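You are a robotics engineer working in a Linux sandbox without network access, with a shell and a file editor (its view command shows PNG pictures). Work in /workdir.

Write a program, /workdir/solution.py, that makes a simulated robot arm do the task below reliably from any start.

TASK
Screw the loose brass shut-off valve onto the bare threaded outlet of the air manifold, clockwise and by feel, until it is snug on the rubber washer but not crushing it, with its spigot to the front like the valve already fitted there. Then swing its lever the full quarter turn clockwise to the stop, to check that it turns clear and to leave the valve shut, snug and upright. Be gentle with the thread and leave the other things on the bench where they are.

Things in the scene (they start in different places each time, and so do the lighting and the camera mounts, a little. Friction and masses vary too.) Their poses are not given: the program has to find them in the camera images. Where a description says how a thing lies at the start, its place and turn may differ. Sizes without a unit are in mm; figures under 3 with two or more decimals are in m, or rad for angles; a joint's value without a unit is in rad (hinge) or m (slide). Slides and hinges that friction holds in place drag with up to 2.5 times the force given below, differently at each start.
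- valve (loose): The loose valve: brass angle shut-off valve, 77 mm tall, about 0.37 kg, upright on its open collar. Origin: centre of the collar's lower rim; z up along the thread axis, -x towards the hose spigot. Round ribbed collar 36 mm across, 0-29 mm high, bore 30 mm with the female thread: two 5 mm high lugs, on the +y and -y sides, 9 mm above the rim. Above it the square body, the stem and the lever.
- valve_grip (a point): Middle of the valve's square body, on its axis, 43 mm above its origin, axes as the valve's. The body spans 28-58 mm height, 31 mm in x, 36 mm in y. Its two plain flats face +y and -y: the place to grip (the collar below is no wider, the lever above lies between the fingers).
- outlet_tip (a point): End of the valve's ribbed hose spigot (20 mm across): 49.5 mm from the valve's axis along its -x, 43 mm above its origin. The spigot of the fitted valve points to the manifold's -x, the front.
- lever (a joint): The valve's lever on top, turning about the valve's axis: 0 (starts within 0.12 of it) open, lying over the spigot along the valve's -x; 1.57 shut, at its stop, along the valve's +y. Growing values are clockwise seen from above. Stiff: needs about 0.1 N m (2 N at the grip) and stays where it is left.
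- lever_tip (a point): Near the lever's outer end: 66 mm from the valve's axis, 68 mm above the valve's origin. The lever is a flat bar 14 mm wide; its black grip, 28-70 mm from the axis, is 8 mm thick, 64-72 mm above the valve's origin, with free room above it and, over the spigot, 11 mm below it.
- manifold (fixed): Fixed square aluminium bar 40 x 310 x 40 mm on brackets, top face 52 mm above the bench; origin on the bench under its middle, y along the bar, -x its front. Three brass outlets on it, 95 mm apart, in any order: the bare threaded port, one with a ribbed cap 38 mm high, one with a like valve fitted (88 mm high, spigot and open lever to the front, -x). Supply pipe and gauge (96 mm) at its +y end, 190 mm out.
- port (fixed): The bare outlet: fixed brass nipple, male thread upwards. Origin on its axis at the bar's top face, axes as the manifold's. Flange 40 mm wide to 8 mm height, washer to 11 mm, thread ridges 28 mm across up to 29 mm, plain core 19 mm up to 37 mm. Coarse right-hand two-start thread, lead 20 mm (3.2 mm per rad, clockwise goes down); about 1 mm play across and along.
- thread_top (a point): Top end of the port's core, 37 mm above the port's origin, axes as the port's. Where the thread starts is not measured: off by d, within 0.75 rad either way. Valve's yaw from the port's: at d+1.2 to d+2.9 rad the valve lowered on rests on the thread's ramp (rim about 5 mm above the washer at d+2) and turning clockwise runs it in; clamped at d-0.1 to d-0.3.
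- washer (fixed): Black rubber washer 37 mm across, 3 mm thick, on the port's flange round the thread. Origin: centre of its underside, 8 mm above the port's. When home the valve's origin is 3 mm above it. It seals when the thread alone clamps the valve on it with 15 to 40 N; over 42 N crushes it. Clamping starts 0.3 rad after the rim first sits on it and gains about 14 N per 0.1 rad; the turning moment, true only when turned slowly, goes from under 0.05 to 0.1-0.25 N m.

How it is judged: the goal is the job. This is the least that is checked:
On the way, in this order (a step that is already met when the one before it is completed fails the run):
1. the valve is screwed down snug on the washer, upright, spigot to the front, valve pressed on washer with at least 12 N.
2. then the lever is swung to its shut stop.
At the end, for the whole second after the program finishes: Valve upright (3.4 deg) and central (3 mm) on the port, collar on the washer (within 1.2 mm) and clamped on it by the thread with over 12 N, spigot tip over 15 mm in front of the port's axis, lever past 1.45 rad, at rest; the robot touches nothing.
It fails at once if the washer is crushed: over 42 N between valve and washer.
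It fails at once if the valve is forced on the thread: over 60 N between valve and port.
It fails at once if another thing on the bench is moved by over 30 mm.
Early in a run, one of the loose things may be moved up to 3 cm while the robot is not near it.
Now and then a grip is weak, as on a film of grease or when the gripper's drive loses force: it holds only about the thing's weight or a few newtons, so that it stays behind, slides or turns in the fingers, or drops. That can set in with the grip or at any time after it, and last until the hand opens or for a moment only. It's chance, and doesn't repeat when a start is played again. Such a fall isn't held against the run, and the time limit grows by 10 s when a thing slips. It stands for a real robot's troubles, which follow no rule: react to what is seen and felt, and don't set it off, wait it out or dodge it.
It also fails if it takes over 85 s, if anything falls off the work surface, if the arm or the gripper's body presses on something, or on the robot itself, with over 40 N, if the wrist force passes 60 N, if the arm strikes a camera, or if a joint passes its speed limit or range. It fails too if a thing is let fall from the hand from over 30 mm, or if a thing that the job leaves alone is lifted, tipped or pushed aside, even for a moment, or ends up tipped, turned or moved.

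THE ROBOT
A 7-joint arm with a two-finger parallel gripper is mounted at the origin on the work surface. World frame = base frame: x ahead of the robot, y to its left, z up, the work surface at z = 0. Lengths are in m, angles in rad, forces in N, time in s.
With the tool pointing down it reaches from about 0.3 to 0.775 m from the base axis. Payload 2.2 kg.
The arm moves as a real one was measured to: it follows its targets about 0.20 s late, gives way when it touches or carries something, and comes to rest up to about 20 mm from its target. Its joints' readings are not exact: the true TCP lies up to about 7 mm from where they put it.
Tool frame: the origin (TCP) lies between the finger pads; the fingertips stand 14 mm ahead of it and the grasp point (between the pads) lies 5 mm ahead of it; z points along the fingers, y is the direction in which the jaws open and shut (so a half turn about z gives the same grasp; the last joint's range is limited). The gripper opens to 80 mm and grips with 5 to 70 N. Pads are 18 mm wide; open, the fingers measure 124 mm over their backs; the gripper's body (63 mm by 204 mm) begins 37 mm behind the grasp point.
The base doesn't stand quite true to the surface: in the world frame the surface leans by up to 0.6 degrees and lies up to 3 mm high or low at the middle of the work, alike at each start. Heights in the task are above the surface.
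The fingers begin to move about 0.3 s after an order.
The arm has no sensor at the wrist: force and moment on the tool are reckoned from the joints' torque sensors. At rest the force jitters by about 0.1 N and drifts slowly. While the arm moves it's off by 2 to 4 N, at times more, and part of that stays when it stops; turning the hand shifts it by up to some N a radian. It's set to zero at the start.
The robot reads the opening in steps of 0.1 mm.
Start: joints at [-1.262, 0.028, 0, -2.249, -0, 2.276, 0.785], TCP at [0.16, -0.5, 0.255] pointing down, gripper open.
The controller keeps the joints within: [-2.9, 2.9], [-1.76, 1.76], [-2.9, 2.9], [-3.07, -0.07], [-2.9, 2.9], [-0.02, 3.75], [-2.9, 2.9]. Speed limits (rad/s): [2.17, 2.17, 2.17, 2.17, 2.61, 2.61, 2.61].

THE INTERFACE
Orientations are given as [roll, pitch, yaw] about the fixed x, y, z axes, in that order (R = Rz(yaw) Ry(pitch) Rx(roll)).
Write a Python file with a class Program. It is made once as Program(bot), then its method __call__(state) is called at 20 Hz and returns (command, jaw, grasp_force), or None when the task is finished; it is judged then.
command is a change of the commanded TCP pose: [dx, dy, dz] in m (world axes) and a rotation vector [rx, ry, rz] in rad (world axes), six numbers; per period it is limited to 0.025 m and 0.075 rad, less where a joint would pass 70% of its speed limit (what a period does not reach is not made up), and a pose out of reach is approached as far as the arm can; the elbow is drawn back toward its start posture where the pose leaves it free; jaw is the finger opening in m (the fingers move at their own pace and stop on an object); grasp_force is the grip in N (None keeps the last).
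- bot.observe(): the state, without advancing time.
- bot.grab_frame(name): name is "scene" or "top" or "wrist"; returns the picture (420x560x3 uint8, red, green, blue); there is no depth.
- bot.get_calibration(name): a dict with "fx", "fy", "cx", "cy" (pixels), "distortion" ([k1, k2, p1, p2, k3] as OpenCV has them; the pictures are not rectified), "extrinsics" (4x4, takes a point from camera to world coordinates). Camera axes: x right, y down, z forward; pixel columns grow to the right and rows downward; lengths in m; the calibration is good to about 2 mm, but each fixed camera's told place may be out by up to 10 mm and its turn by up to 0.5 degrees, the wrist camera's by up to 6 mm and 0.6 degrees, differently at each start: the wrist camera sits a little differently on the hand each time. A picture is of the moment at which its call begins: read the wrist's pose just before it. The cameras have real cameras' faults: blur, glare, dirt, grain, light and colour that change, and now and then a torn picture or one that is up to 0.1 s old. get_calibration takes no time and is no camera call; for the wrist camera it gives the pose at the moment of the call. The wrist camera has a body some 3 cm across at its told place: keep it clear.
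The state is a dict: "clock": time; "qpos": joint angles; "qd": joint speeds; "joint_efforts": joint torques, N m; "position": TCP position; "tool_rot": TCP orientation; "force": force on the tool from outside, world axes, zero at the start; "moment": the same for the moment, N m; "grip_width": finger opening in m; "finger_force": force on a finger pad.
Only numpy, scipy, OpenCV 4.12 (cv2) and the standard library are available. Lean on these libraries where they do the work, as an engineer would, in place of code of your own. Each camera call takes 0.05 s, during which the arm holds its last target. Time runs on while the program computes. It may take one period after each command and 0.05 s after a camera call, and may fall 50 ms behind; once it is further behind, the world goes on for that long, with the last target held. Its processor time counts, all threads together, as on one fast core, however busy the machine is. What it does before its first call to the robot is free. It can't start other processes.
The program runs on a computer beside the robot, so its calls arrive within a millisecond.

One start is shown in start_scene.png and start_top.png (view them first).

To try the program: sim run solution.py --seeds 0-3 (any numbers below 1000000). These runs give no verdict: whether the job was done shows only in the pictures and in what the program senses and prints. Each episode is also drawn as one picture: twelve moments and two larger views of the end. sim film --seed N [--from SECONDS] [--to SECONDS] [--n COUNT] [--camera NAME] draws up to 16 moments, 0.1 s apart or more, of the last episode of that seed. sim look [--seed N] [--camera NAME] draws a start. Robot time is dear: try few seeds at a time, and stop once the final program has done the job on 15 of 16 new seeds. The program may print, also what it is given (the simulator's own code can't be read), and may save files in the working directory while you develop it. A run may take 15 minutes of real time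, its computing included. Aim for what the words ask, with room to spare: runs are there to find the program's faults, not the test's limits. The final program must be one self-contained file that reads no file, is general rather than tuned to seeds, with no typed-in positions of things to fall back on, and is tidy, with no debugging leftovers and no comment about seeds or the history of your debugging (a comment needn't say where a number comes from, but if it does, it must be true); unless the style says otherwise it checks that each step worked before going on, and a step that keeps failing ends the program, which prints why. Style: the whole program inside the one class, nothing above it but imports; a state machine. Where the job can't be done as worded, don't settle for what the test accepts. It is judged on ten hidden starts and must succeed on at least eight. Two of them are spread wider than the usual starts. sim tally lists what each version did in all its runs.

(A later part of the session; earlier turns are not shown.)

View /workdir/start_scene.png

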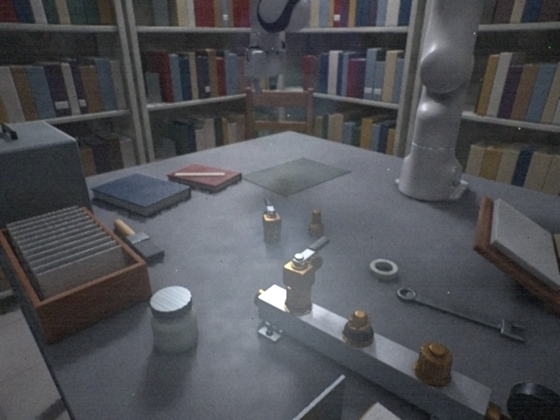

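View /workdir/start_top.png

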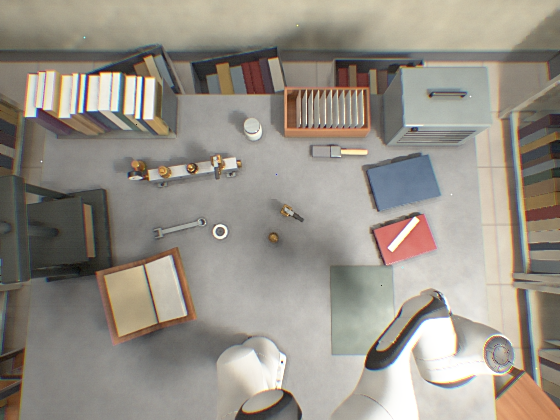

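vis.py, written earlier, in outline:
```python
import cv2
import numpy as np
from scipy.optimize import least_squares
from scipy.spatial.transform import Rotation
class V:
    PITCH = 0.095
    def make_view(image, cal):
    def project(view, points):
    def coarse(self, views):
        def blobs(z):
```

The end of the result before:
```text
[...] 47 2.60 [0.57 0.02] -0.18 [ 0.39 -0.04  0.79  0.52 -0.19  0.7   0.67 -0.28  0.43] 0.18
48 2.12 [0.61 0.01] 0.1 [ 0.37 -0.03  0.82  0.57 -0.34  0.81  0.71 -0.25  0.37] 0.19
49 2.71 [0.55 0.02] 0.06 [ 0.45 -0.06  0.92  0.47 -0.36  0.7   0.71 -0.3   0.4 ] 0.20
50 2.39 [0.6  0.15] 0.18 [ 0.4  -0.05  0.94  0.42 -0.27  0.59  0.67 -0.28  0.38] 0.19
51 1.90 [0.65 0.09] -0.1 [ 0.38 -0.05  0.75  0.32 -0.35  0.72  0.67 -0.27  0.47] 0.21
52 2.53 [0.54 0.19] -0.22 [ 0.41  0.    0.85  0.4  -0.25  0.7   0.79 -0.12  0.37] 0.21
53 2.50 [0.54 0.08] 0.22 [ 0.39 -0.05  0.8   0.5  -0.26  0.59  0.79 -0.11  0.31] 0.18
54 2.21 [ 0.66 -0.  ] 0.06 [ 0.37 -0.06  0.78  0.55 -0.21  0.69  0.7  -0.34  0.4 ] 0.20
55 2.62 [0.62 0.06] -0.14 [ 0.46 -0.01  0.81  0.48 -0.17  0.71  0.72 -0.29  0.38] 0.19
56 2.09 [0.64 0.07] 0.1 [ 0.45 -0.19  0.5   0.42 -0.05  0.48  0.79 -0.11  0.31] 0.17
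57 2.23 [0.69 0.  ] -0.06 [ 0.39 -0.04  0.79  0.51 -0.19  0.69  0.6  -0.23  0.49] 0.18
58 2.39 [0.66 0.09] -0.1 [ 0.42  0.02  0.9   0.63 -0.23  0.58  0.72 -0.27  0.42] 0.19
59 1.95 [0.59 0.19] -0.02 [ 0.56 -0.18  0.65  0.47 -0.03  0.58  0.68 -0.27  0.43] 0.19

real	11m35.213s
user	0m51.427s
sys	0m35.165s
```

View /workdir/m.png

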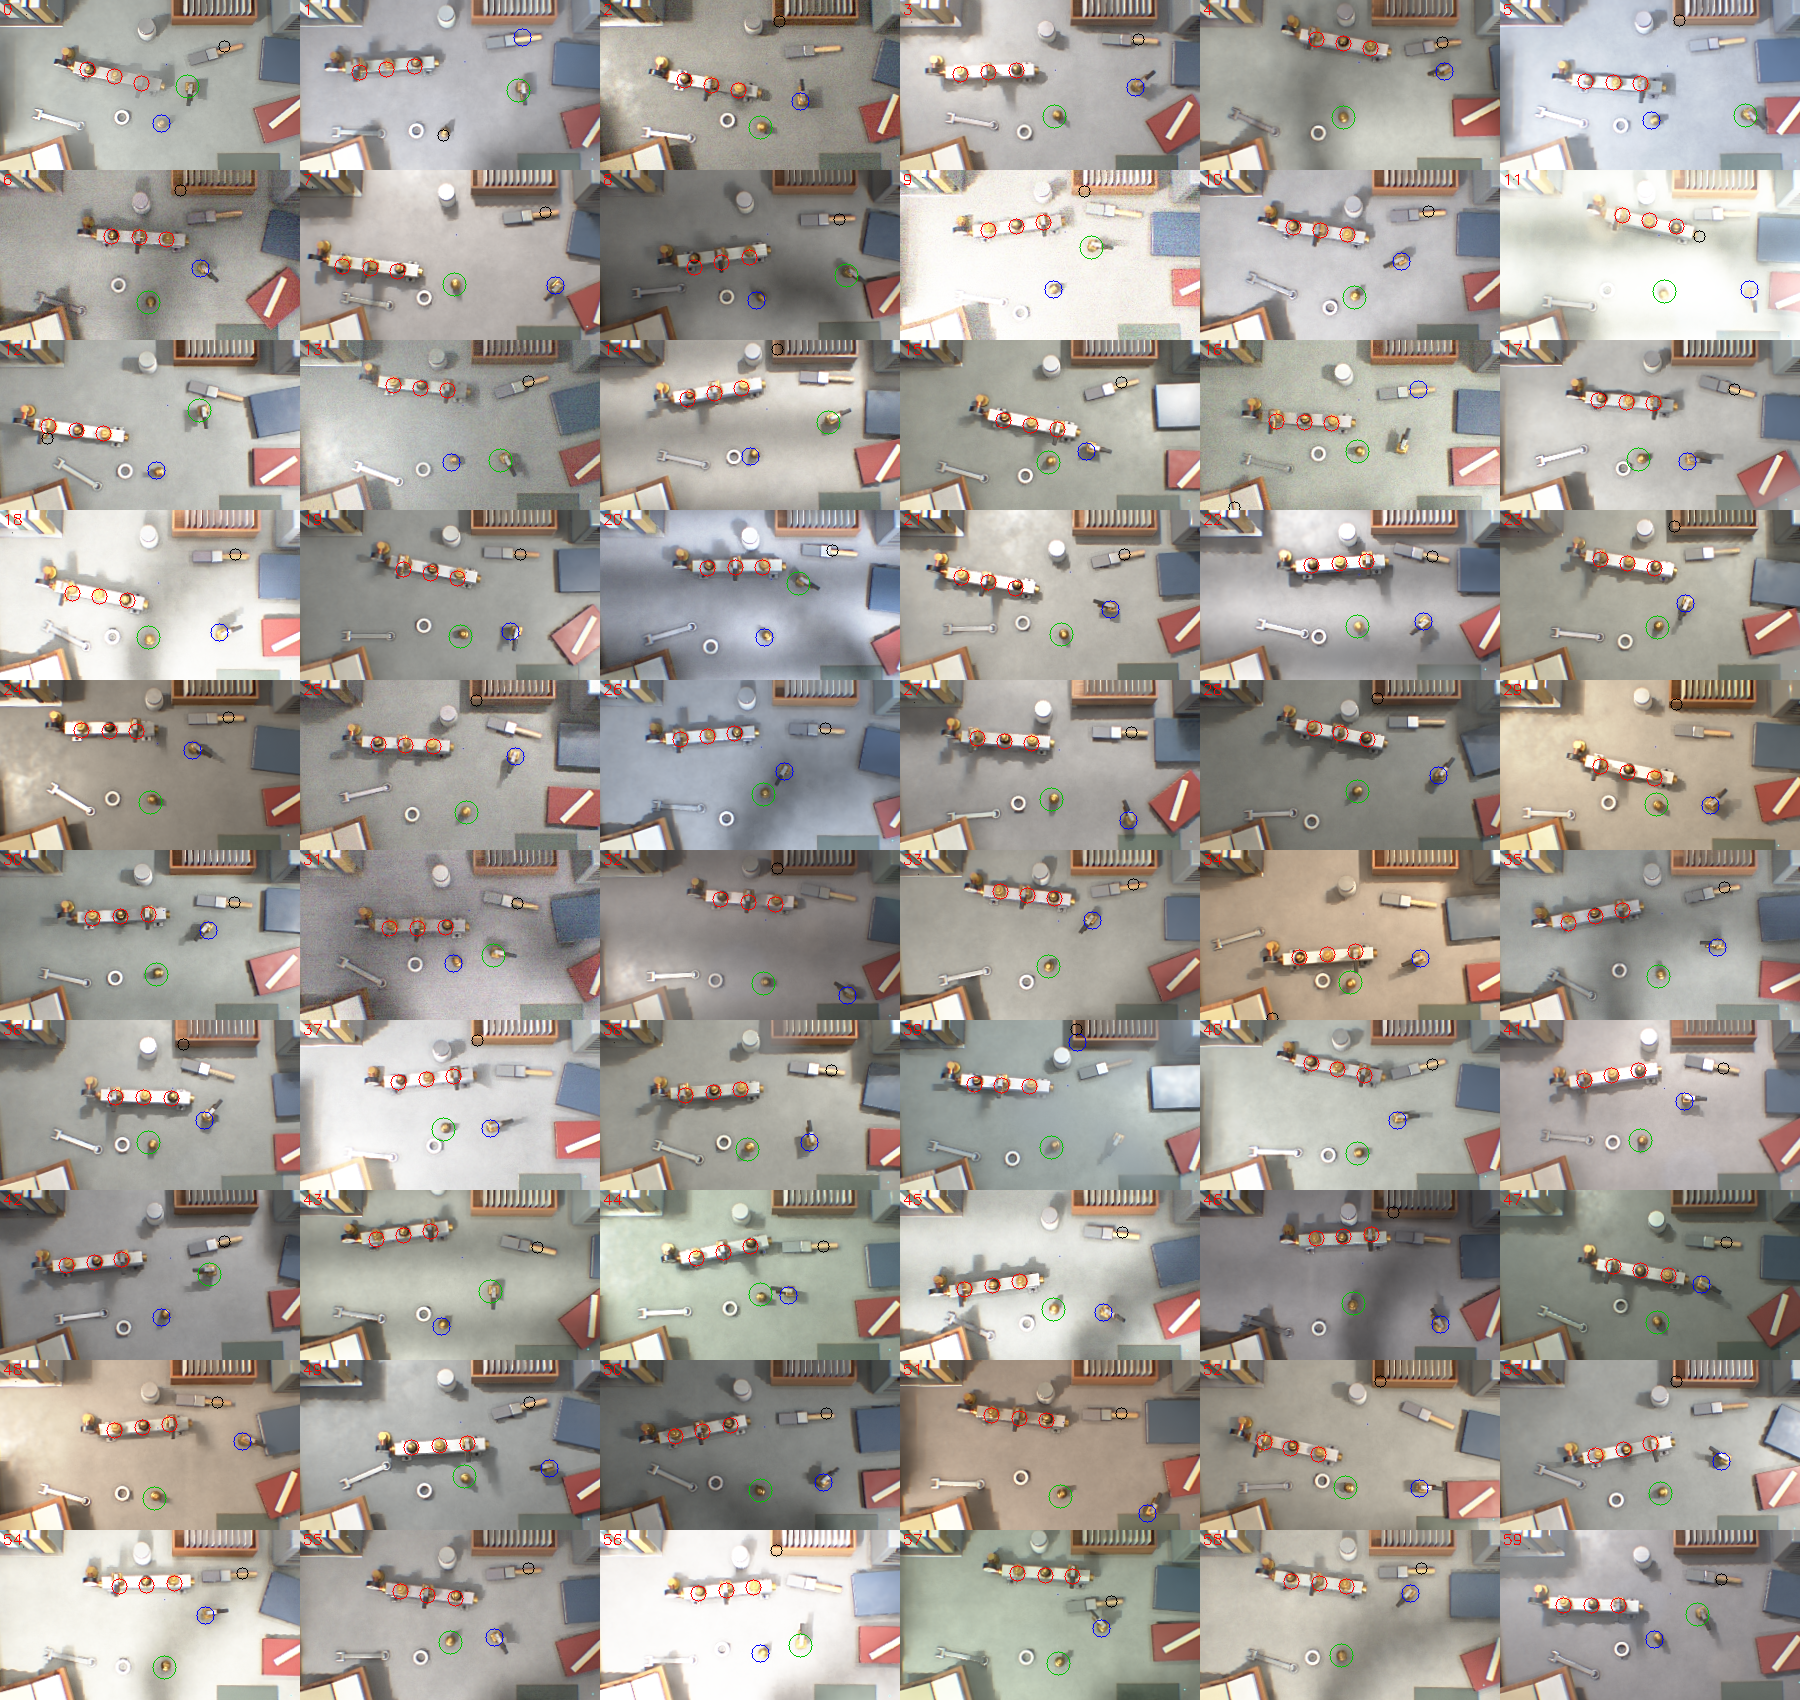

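```bash
cd /workdir; cat > part_vis.py <<'E'
    # ------------------------------------------------------------------ shapes

    @staticmethod
    def frame(position, rotvec):
        pose = np.eye(4)
        pose[:3, :3] = cv2.Rodrigues(np.asarray(rotvec, float))[0]
        pose[:3, 3] = position
        return pose

    @staticmethod
    def moved(pose, points):
        return points @ pose[:3, :3].T + pose[:3, 3]

    @staticmethod
    def wrap(angle):
        return (angle + np.pi) % (2 * np.pi) - np.pi

    @staticmethod
    def heading(yaw):
        return np.array([np.cos(yaw), np.sin(yaw), 0.0])

    def build_shapes(self):
        """Convex parts (material, on the lever, corners), lowest first."""
        turn = np.linspace(0, 2 * np.pi, 32, endpoint=False)

        def lathe(*rings):
            return np.vstack([np.c_[r * np.cos(turn), r * np.sin(turn), np.full(32, z)]
                              for r, z in rings]) / 1000

        def block(xs, half, zs, bevel):
            centre, size = np.array([np.mean(xs), 0, np.mean(zs)]), np.array([np.ptp(xs), 2 * half, np.ptp(zs)])
            signs = np.array(list(itertools.product((-1, 1), repeat=3)))
            return np.vstack([centre + signs * (size / 2 - bevel * (1 - axis)) for axis in np.eye(3)]) / 1000

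        spigot = lathe((9, -15), (9, -49.5))[:, ::-1] + [0, 0, 0.043]
        flange = (self.BRASS, False, lathe((20, 0), (20, 3), (18, 8)))
        return {
            "port": [flange,
                     (self.BLACK, False, lathe((18.5, 8), (18.5, 11))),
                     (self.THREAD, False, lathe((12, 11), (14, 17), (14, 27))),
                     (self.BRASS, False, lathe((9.5, 28), (9.5, 32), (6, 37)))],
            "cap": [flange, (self.BRASS, False, lathe((18, 8), (18, 31), (9, 38)))],
            "valve": [(self.BRASS, False, lathe((18, 0), (18, 29))),
                      (self.THREAD, False, spigot),
                      (self.BRASS, False, block((-15.5, 15.5), 18, (28, 58), 1.5)),
                      (self.STEEL, True, block((-28, 9), 7, (66, 70), 0.3)),
                      (self.BLACK, True, block((-70, -28), 7, (64, 72), 1.0)),
                      (self.STEEL, False, lathe((6.5, 70), (6.5, 77)))]}

    def part_frames(self, pose):
        """Frames of the body and of the lever for a pose [x, y, z, lean x, lean y, yaw, lever]."""
        lean = self.frame(pose[:3], [pose[3], pose[4], 0])
        return [lean @ self.frame([0, 0, 0], [0, 0, yaw]) for yaw in (pose[5], pose[5] - pose[6])]

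    # ------------------------------------------------------------------ vision

    @staticmethod
    def make_view(image, calibration):
        """A picture as colour features, balanced on the grey bench, with its camera."""
        rgb = image.astype(np.float32)
        rgb /= np.maximum(np.median(rgb[120:330:3, 100:460:3].reshape(-1, 3), axis=0), 4.0)
        r, g, b = cv2.split(cv2.GaussianBlur(rgb, (0, 0), 0.8))
        redness = (r - g) / (r + g + 0.1)
        yellow = (g - b) / (g + b + 0.1) - 1.5 * np.maximum(redness - 0.16, 0) - np.maximum(-redness, 0)
        brass = np.clip((yellow - 0.03) / 0.17, 0, 1)
        grey = (r + g + b) / 3
        small = np.clip(80 * cv2.resize(grey, None, fx=0.25, fy=0.25), 0, 255).astype(np.uint8)
        around = cv2.resize(cv2.medianBlur(small, 25), grey.shape[::-1]) / np.float32(80) + 0.02
        dark = np.clip((0.85 - grey / around) / 0.45, 0, 1) * (1 - brass)
        return {"lens": calibration, "camera": np.asarray(calibration["extrinsics"], float),
                "brass": brass, "dark": dark, "grey": grey, "warmth": (r + g) / 2 - b}

    def project(self, view, points, mount):
        """Pixels of world points; mount corrects the camera's told pose."""
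        camera, lens = view["camera"] @ self.frame(mount[:3], mount[3:]), view["lens"]
        local = (points - camera[:3, 3]) @ camera[:3, :3]
        x, y = (local[:, :2] / np.maximum(local[:, 2:], 0.01)).T
        k1, k2, p1, p2, k3 = lens["distortion"]
        r2 = np.minimum(x * x + y * y, 1.5)
        scale = 1 + r2 * (k1 + r2 * (k2 + r2 * k3))
        return np.c_[lens["fx"] * (x * scale + 2 * p1 * x * y + p2 * (r2 + 2 * x * x)) + lens["cx"],
                     lens["fy"] * (y * scale + 2 * p2 * x * y + p1 * (r2 + 2 * y * y)) + lens["cy"]]

    @staticmethod
    def sample(image, pixels):
        return cv2.remap(image, pixels.astype(np.float32), None, cv2.INTER_LINEAR)

    def outlines(self, view, shape, pose):
        frames = self.part_frames(pose)
        return [self.project(view, self.moved(frames[on_lever], corners), self.mount)
                for _, on_lever, corners in self.shapes[shape]]

    @staticmethod
    def paint(size, outlines, values):
        image = np.zeros(size, np.uint8)
        for pixels, value in zip(outlines, values):
            cv2.fillConvexPoly(image, cv2.convexHull(np.round(16 * pixels).astype(np.int32)), int(value), shift=4)
        return image

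    def brass_maps(self, views, heights):
        """A grid over the arm's reach and, per height and camera, how much each cell looks like a brass knob."""
        grid = np.stack(np.meshgrid(np.arange(0.25, 0.85, self.CELL), np.arange(-0.55, 0.55, self.CELL),
                                    indexing="ij"), axis=-1)
        maps = np.zeros((len(heights), len(views)) + grid.shape[:2], np.float32)
        for (i, z), (j, view) in itertools.product(enumerate(heights), enumerate(views)):
            points = np.c_[grid.reshape(-1, 2), np.full(grid.size // 2, z)]
            flat = self.sample(view["brass"], self.project(view, points, np.zeros(6)).reshape(grid.shape))
            knob = np.maximum(cv2.GaussianBlur(flat, (0, 0), 2) - cv2.GaussianBlur(flat, (0, 0), 6), 0)
            maps[i, j] = np.sqrt(cv2.GaussianBlur(cv2.dilate(knob, np.ones((3, 3))), (0, 0), 1.5) + 0.004)
        return grid, maps

    def rough_manifold(self, views):
        """Middle and yaw of the row of outlets, end plugs and supply elbow."""
        grid, maps = self.brass_maps(views, (0.02, 0.045, 0.072))
        low, middle, high = np.sqrt(maps.prod(axis=1))
        marks = [(high, 0, k * self.PITCH, 1.0) for k in (-1, 0, 1)]
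        marks += [(middle, 0, 0.16, 0.5), (middle, 0, -0.16, 0.5), (low, 0.055, 0.19, 0.5)]
        found = []
        for yaw in np.arange(-1.2, 1.21, 0.04):
            total = 0
            for evidence, x, y, weight in marks:
                dx, dy, _ = (x * self.heading(yaw) + y * self.heading(yaw + np.pi / 2)) / self.CELL
                total += weight * cv2.warpAffine(evidence, np.array([[1, 0, -dy], [0, 1, -dx]]), high.shape[::-1])
            found.append((total.max(), yaw, grid.reshape(-1, 2)[total.argmax()]))
        _, yaw, centre = max(found, key=lambda item: item[0])
        return np.r_[centre, self.BAR_TOP], yaw

    def brass_spots(self, views, count):
        """The likeliest places of brass things standing on the bench, off the manifold."""
        grid, maps = self.brass_maps(views, (0.02, 0.045))
        score = maps[0].mean(axis=0) + 2 * maps[1].mean(axis=0)
        offset = grid - self.manifold[:2]
        x, y = offset @ self.heading(self.front)[:2], offset @ self.heading(self.front + np.pi / 2)[:2]
        score[(abs(x) < 0.04) & (abs(y) < 0.18) | (abs(x - 0.02) < 0.08) & (abs(y - 0.2) < 0.06)] = 0
        score[np.linalg.norm(grid, axis=-1) > 0.78] = 0
        spots = []
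        for _ in range(count):
            spots.append(grid.reshape(-1, 2)[score.argmax()])
            score[np.linalg.norm(grid - spots[-1], axis=-1) < 0.04] = 0
        return np.array(spots)

    def match(self, view, shape, poses, reach):
        """Slides the shape, drawn in each pose, over the picture; returns the best (correlation, pose)."""
        middle = poses[0][:3] + [0, 0, 0.04 if shape == "valve" else 0.015]
        centre, *steps = self.project(view, middle + 0.001 * np.eye(4, 3, -1), self.mount)
        per_metre = (np.array(steps[:2]) - centre).T / 0.001
        zoom = 1 / (self.GRAIN * np.linalg.norm(per_metre, 2))
        half, slack = int((0.105 if shape == "valve" else 0.045) / self.GRAIN), int(reach / self.GRAIN)
        features = cv2.GaussianBlur(np.dstack([view["brass"], 0.8 * view["dark"]]), (0, 0), 0.5 / zoom)
        window = cv2.warpAffine(features, np.c_[zoom * np.eye(2), half + slack - zoom * centre],
                                (2 * (half + slack) + 1,) * 2)
        materials = [part[0] for part in self.shapes[shape]]
        best = (0.0, poses[0])
        for pose in poses:
            outlines = [(pixels - centre) * zoom + half for pixels in self.outlines(view, shape, pose)]
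            drawn = self.paint((2 * half + 1,) * 2, outlines, materials)
            mask = cv2.dilate(np.uint8(drawn > 0), cv2.getStructuringElement(cv2.MORPH_ELLIPSE, (11, 11)))
            x, y, w, h = cv2.boundingRect(mask)
            drawn, mask = drawn[y:y + h, x:x + w], np.float32(mask[y:y + h, x:x + w])
            model = cv2.GaussianBlur(np.float32(np.dstack([np.isin(drawn, (self.BRASS, self.THREAD)),
                                                           0.7 * (drawn == self.BLACK)])), (0, 0), 0.8)
            model = (model - np.average(model, axis=(0, 1), weights=mask)) * mask[..., None]
            area = window[y:y + h + 2 * slack, x:x + w + 2 * slack]
            spread = cv2.matchTemplate((area ** 2).sum(axis=2), mask, cv2.TM_CCORR)
            for channel in cv2.split(area):
                spread -= cv2.matchTemplate(channel, mask, cv2.TM_CCORR) ** 2 / mask.sum()
            scores = cv2.matchTemplate(area, np.float32(model), cv2.TM_CCORR)
            scores /= np.sqrt((spread + 0.005 * mask.sum()) * (model ** 2).sum())
            _, score, _, place = cv2.minMaxLoc(scores)
            if score > best[0]:
                shift = np.linalg.solve(per_metre, (np.array(place) - slack) / zoom)
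                best = (score, pose + np.r_[shift, np.zeros(5)])
        return best

    def find_edges(self, view, shape, pose, reach):
        """Pairs points on the shape's visible outline with the picture's edges along their normals."""
        parts, outlines = self.shapes[shape], self.outlines(view, shape, pose)
        size = view["grey"].shape
        drawn = self.paint(size, outlines, range(1, len(parts) + 1))
        material_of = np.array([0] + [part[0] for part in parts])
        along = np.arange(-reach - 1, reach + 1.1, 0.5)
        rows, sought = [], 0
        for index, ((material, on_lever, corners), pixels) in enumerate(zip(parts, outlines), 1):
            if material == self.THREAD:
                continue
            hull = cv2.convexHull(np.float32(pixels), returnPoints=False).ravel()
            hull = np.r_[hull, hull[0]]
            sides = np.diff(pixels[hull], axis=0)
            run = np.r_[0, np.cumsum(np.linalg.norm(sides, axis=1))]
            at = np.arange(1.0, run[-1], 2.5)
            side = sides[np.searchsorted(run, at) - 1]
            normals = side[:, ::-1] * [1, -1] / np.linalg.norm(side, axis=1, keepdims=True)
            points = np.array([np.interp(at, run, column) for column in corners[hull].T]).T
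            spots = self.project(view, self.moved(self.part_frames(pose)[on_lever], points), self.mount)
            inner, outer = (cv2.remap(drawn, np.float32(spots + d * normals)[None], None, cv2.INTER_NEAREST)[0]
                            for d in (-1.5, 2.0))
            beyond = material_of[outer]
            warm = (material == self.BRASS) != np.isin(beyond, (self.BRASS, self.THREAD))
            usable = (inner == index) & (outer < index) & (warm | (material == self.BLACK))
            usable &= (spots > reach + 2).all(axis=1) & (spots < np.array(size[::-1]) - reach - 3).all(axis=1)
            lines = spots[:, None] + along[:, None] * normals[:, None]
            profile = np.where(warm[:, None], self.sample(view["warmth"], lines), self.sample(view["grey"], lines))
            slope = (profile[:, 4:] - profile[:, :-4]) * (-1 if material == self.BRASS else 1)
            peak = (slope * np.exp(-0.5 * (along[2:-2] / reach) ** 2)).argmax(axis=1)
            inside = np.clip(peak, 1, slope.shape[1] - 2)
            before, top, after = (slope[np.arange(len(at)), inside + k] for k in (-1, 0, 1))
            bend = np.minimum(before - 2 * top + after, -1e-6)
            distance = along[2:-2][inside] + np.clip(0.25 * (before - after) / bend, -0.5, 0.5)
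            good = usable & (peak == inside) & (top > 0.03)
            sought += usable.sum()
            rows.append(np.c_[points, np.full(len(at), on_lever), normals, spots + distance[:, None] * normals][good])
        return np.vstack(rows), sought

    def fit(self, views, shape, pose, spread, calibrate=False):
        """Fits the pose, within its spread, to the edges in all views, and with it the camera's mount if asked.

        Returns the pose and the share of the outline that lies on an edge."""
        scale = np.r_[spread, self.MOUNT_SPREAD * calibrate]
        free, start = np.flatnonzero(scale), np.r_[pose, self.mount]

        def unpack(x):
            values = start.copy()
            values[free] += x * scale[free]
            return values[:7], values[7:]

        def misses(x):
            trial, mount = unpack(x)
            body, lever = self.part_frames(trial)
            result = []
            for view, (rows, _) in zip(views, edges):
                points = np.where(rows[:, 3:4], self.moved(lever, rows[:, :3]), self.moved(body, rows[:, :3]))
                result.append(((self.project(view, points, mount) - rows[:, 6:]) * rows[:, 4:6]).sum(axis=1))
            return np.concatenate(result)

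        x = np.zeros(len(free))
        for reach in (7, 5, 3, 2.5):
            edges = [self.find_edges(view, shape, pose, reach) for view in views]
            weights = 1 / np.sqrt(1 + (misses(x) / (0.4 * reach)) ** 2)
            x = least_squares(lambda x: np.r_[weights * misses(x), 2 * x], x, method="lm", max_nfev=60).x
            pose, self.mount = unpack(x)
        return pose, np.sum(abs(misses(x)) < 1.2) / max(sum(sought for _, sought in edges), 1)
E
cat > head_vis.py <<'E'
import itertools
import cv2
import numpy as np
from scipy.optimize import least_squares
class V:
    BRASS, THREAD, BLACK, STEEL = 1, 2, 3, 4
    PITCH=0.095; CELL=0.005; BAR_TOP=0.052; GRAIN=0.0015
    MOUNT_SPREAD=np.array([0.004]*3+[0.006]*3)
    def __init__(s): s.shapes=s.build_shapes(); s.mount=np.zeros(6)
E
cat head_vis.py part_vis.py > vis.py
cat > dbg.py <<'E'
import cv2,numpy as np
def overlay(v,view,im,shape,pose,size=500):
    o=v.outlines(view,shape,pose); a=np.vstack(o); c=(a.min(0)+a.max(0))/2; h=np.ptp(a,axis=0).max()/2+12; S=size/2/h
    g=120/max(np.median(im),5)
    big=cv2.warpAffine(np.clip(im[...,::-1]*g,0,255).astype(np.uint8),np.c_[S*np.eye(2),size/2-S*c],(size,size),flags=cv2.INTER_CUBIC)
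    for p in o: cv2.polylines(big,[cv2.convexHull(np.int32(((p-c)*S+size/2)*16))],True,(255,0,0),1,cv2.LINE_AA,4)
    for r in v.find_edges(view,shape,pose,2.5)[0]: cv2.circle(big,tuple(np.int32((r[6:]-c)*S+size/2)),1,(0,0,255),-1)
    return big
def grid(ims,n,f='m.png'):
    ims=list(ims)
    while len(ims)%n: ims.append(0*ims[0])
    cv2.imwrite(f,np.vstack([np.hstack(ims[i:i+n]) for i in range(0,len(ims),n)]))
E
cat > t1.py <<'E'
import pickle,time,numpy as np
from vis import V; from dbg import *
np.set_printoptions(precision=4,suppress=True,linewidth=200)
sh,_=pickle.load(open('data/p1_1.pkl','rb')); v=V()
vs=[v.make_view(s[3],s[2]) for s in sh]
t=time.time(); v.manifold,v.front=v.rough_manifold(vs[:2]); print(v.manifold,v.front); sp=v.brass_spots(vs[:3],5); print(time.time()-t)
for k in(-1,0,1):
    p=v.manifold+k*.095*v.heading(v.front+np.pi/2)
    for shape,dz in(('port',0),('cap',0),('valve',.011)):
        r=v.match(vs[2],shape,[np.r_[p+[0,0,dz],0,0,v.front,0]],.03); print(k,shape,r)
        if shape=='port' and k==1: port=r[1]
print(time.time()-t)
best=(0,)
for s in sp:
    r=v.match(vs[2],'valve',[np.r_[s,0,0,0,y,0] for y in np.arange(24)*np.pi/12],.025); print(s,r); best=max(best,r,key=lambda a:a[0])
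print(time.time()-t)
ims=[]; ps=[]
for i in(3,4,5):
    sc,p=v.match(vs[i],'port',[port],.02); p,q=v.fit([vs[i]],'port',p,[.01,.01,.01,0,0,0,0]); print(sc,p,q); ps.append(p)
for idx in([3,5],[3,4],[4,5],[3,4,5]):
    v.mount=np.zeros(6); p,q=v.fit([vs[i] for i in idx],'port',np.mean([ps[i-3] for i in idx],0),[.01,.01,.01,0,0,0,0],True); print(idx,p,q,v.mount)
for i in(3,4,5): ims.append(overlay(v,vs[i],sh[i][3],'port',p,600))
print(time.time()-t)
for i in(6,7,8):
    sc,p=v.match(vs[i],'valve',[best[1]+[0,0,0,0,0,y,0] for y in(-.3,-.15,0,.15,.3)],.045); p,q=v.fit([vs[i]],'valve',p,[.01,.01,.01,0,0,.2,.1]); print(sc,p,q)
    ims.append(overlay(v,vs[i],sh[i][3],'valve',p,600))
print(time.time()-t)
grid(ims,3)
E
python3 t1.py
```

View /workdir/m.png

```text
[0.58  0.105 0.052] -0.2399999999999991
0.1712794303894043
-1 port (0.5050431489944458, array([ 0.5606, -0.0038,  0.052 ,  0.    ,  0.    , -0.24  ,  0.    ]))
-1 cap (0.5809012055397034, array([ 0.5606, -0.0008,  0.052 ,  0.    ,  0.    , -0.24  ,  0.    ]))
-1 valve (0.8503705859184265, array([ 0.5591, -0.0039,  0.063 ,  0.    ,  0.    , -0.24  ,  0.    ]))
0 port (0.714737057685852, array([ 0.5815,  0.0912,  0.052 ,  0.    ,  0.    , -0.24  ,  0.    ]))
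0 cap (0.9074340462684631, array([ 0.5831,  0.0896,  0.052 ,  0.    ,  0.    , -0.24  ,  0.    ]))
0 valve (0.4797613322734833, array([ 0.5846,  0.0895,  0.063 ,  0.    ,  0.    , -0.24  ,  0.    ]))
1 port (0.8815855383872986, array([ 0.6057,  0.184 ,  0.052 ,  0.    ,  0.    , -0.24  ,  0.    ]))
1 cap (0.574440062046051, array([ 0.6057,  0.1808,  0.052 ,  0.    ,  0.    , -0.24  ,  0.    ]))
1 valve (0.4045731723308563, array([ 0.6057,  0.1807,  0.063 ,  0.    ,  0.    , -0.24  ,  0.    ]))
0.3543882369995117
[ 0.545 -0.165] (0.8609982132911682, array([ 0.5385, -0.1887,  0.    ,  0.    ,  0.    ,  6.0214,  0.    ]))
[ 0.425 -0.055] (0.5746991038322449, array([ 0.4165, -0.0664,  0.    ,  0.    ,  0.    ,  2.8798,  0.    ]))
[ 0.51  -0.185] (0.8416716456413269, array([ 0.5371, -0.1897,  0.    ,  0.    ,  0.    ,  6.0214,  0.    ]))
[ 0.565 -0.13 ] (0.3276408016681671, array([ 0.5697, -0.1085,  0.    ,  0.    ,  0.    ,  4.4506,  0.    ]))
[0.335 0.395] (0.2779282033443451, array([0.3195, 0.4242, 0.    , 0.    , 0.    , 2.618 , 0.    ]))
3.1575217247009277
0.8639326095581055 [ 0.603   0.1923  0.0576  0.      0.     -0.24    0.    ] 0.9587628865979382
0.9082670211791992 [ 0.6036  0.1854  0.059   0.      0.     -0.24    0.    ] 1.0
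0.9107420444488525 [ 0.6101  0.1858  0.0583  0.      0.     -0.24    0.    ] 0.9895833333333334
[3, 5] [ 0.6065  0.1889  0.0582  0.      0.     -0.24    0.    ] 0.9738219895287958 [-0.0019 -0.0039 -0.0013  0.0007 -0.0003  0.0001]
[3, 4] [ 0.6066  0.1888  0.0586  0.      0.     -0.24    0.    ] 0.9842931937172775 [-0.002  -0.004  -0.0014  0.0001 -0.0002  0.0001]
[4, 5] [ 0.6065  0.1888  0.0589  0.      0.     -0.24    0.    ] 0.9948186528497409 [-0.0019 -0.0038 -0.0012  0.0002 -0.0005 -0.    ]
[3, 4, 5] [ 0.6065  0.1888  0.0587  0.      0.     -0.24    0.    ] 0.9825783972125436 [-0.002  -0.004  -0.0015 -0.0002 -0.      0.0002]
4.8842878341674805
0.8262325525283813 [ 0.5483 -0.1835 -0.0033  0.      0.      6.2317  0.1044] 0.8358974358974359
0.8811430931091309 [ 0.5459 -0.1827 -0.0017  0.      0.      6.2199  0.0873] 0.8031914893617021
0.8615960478782654 [ 0.5439 -0.1793 -0.0003  0.      0.      6.2353  0.0972] 0.6504065040650406
5.755742311477661
```

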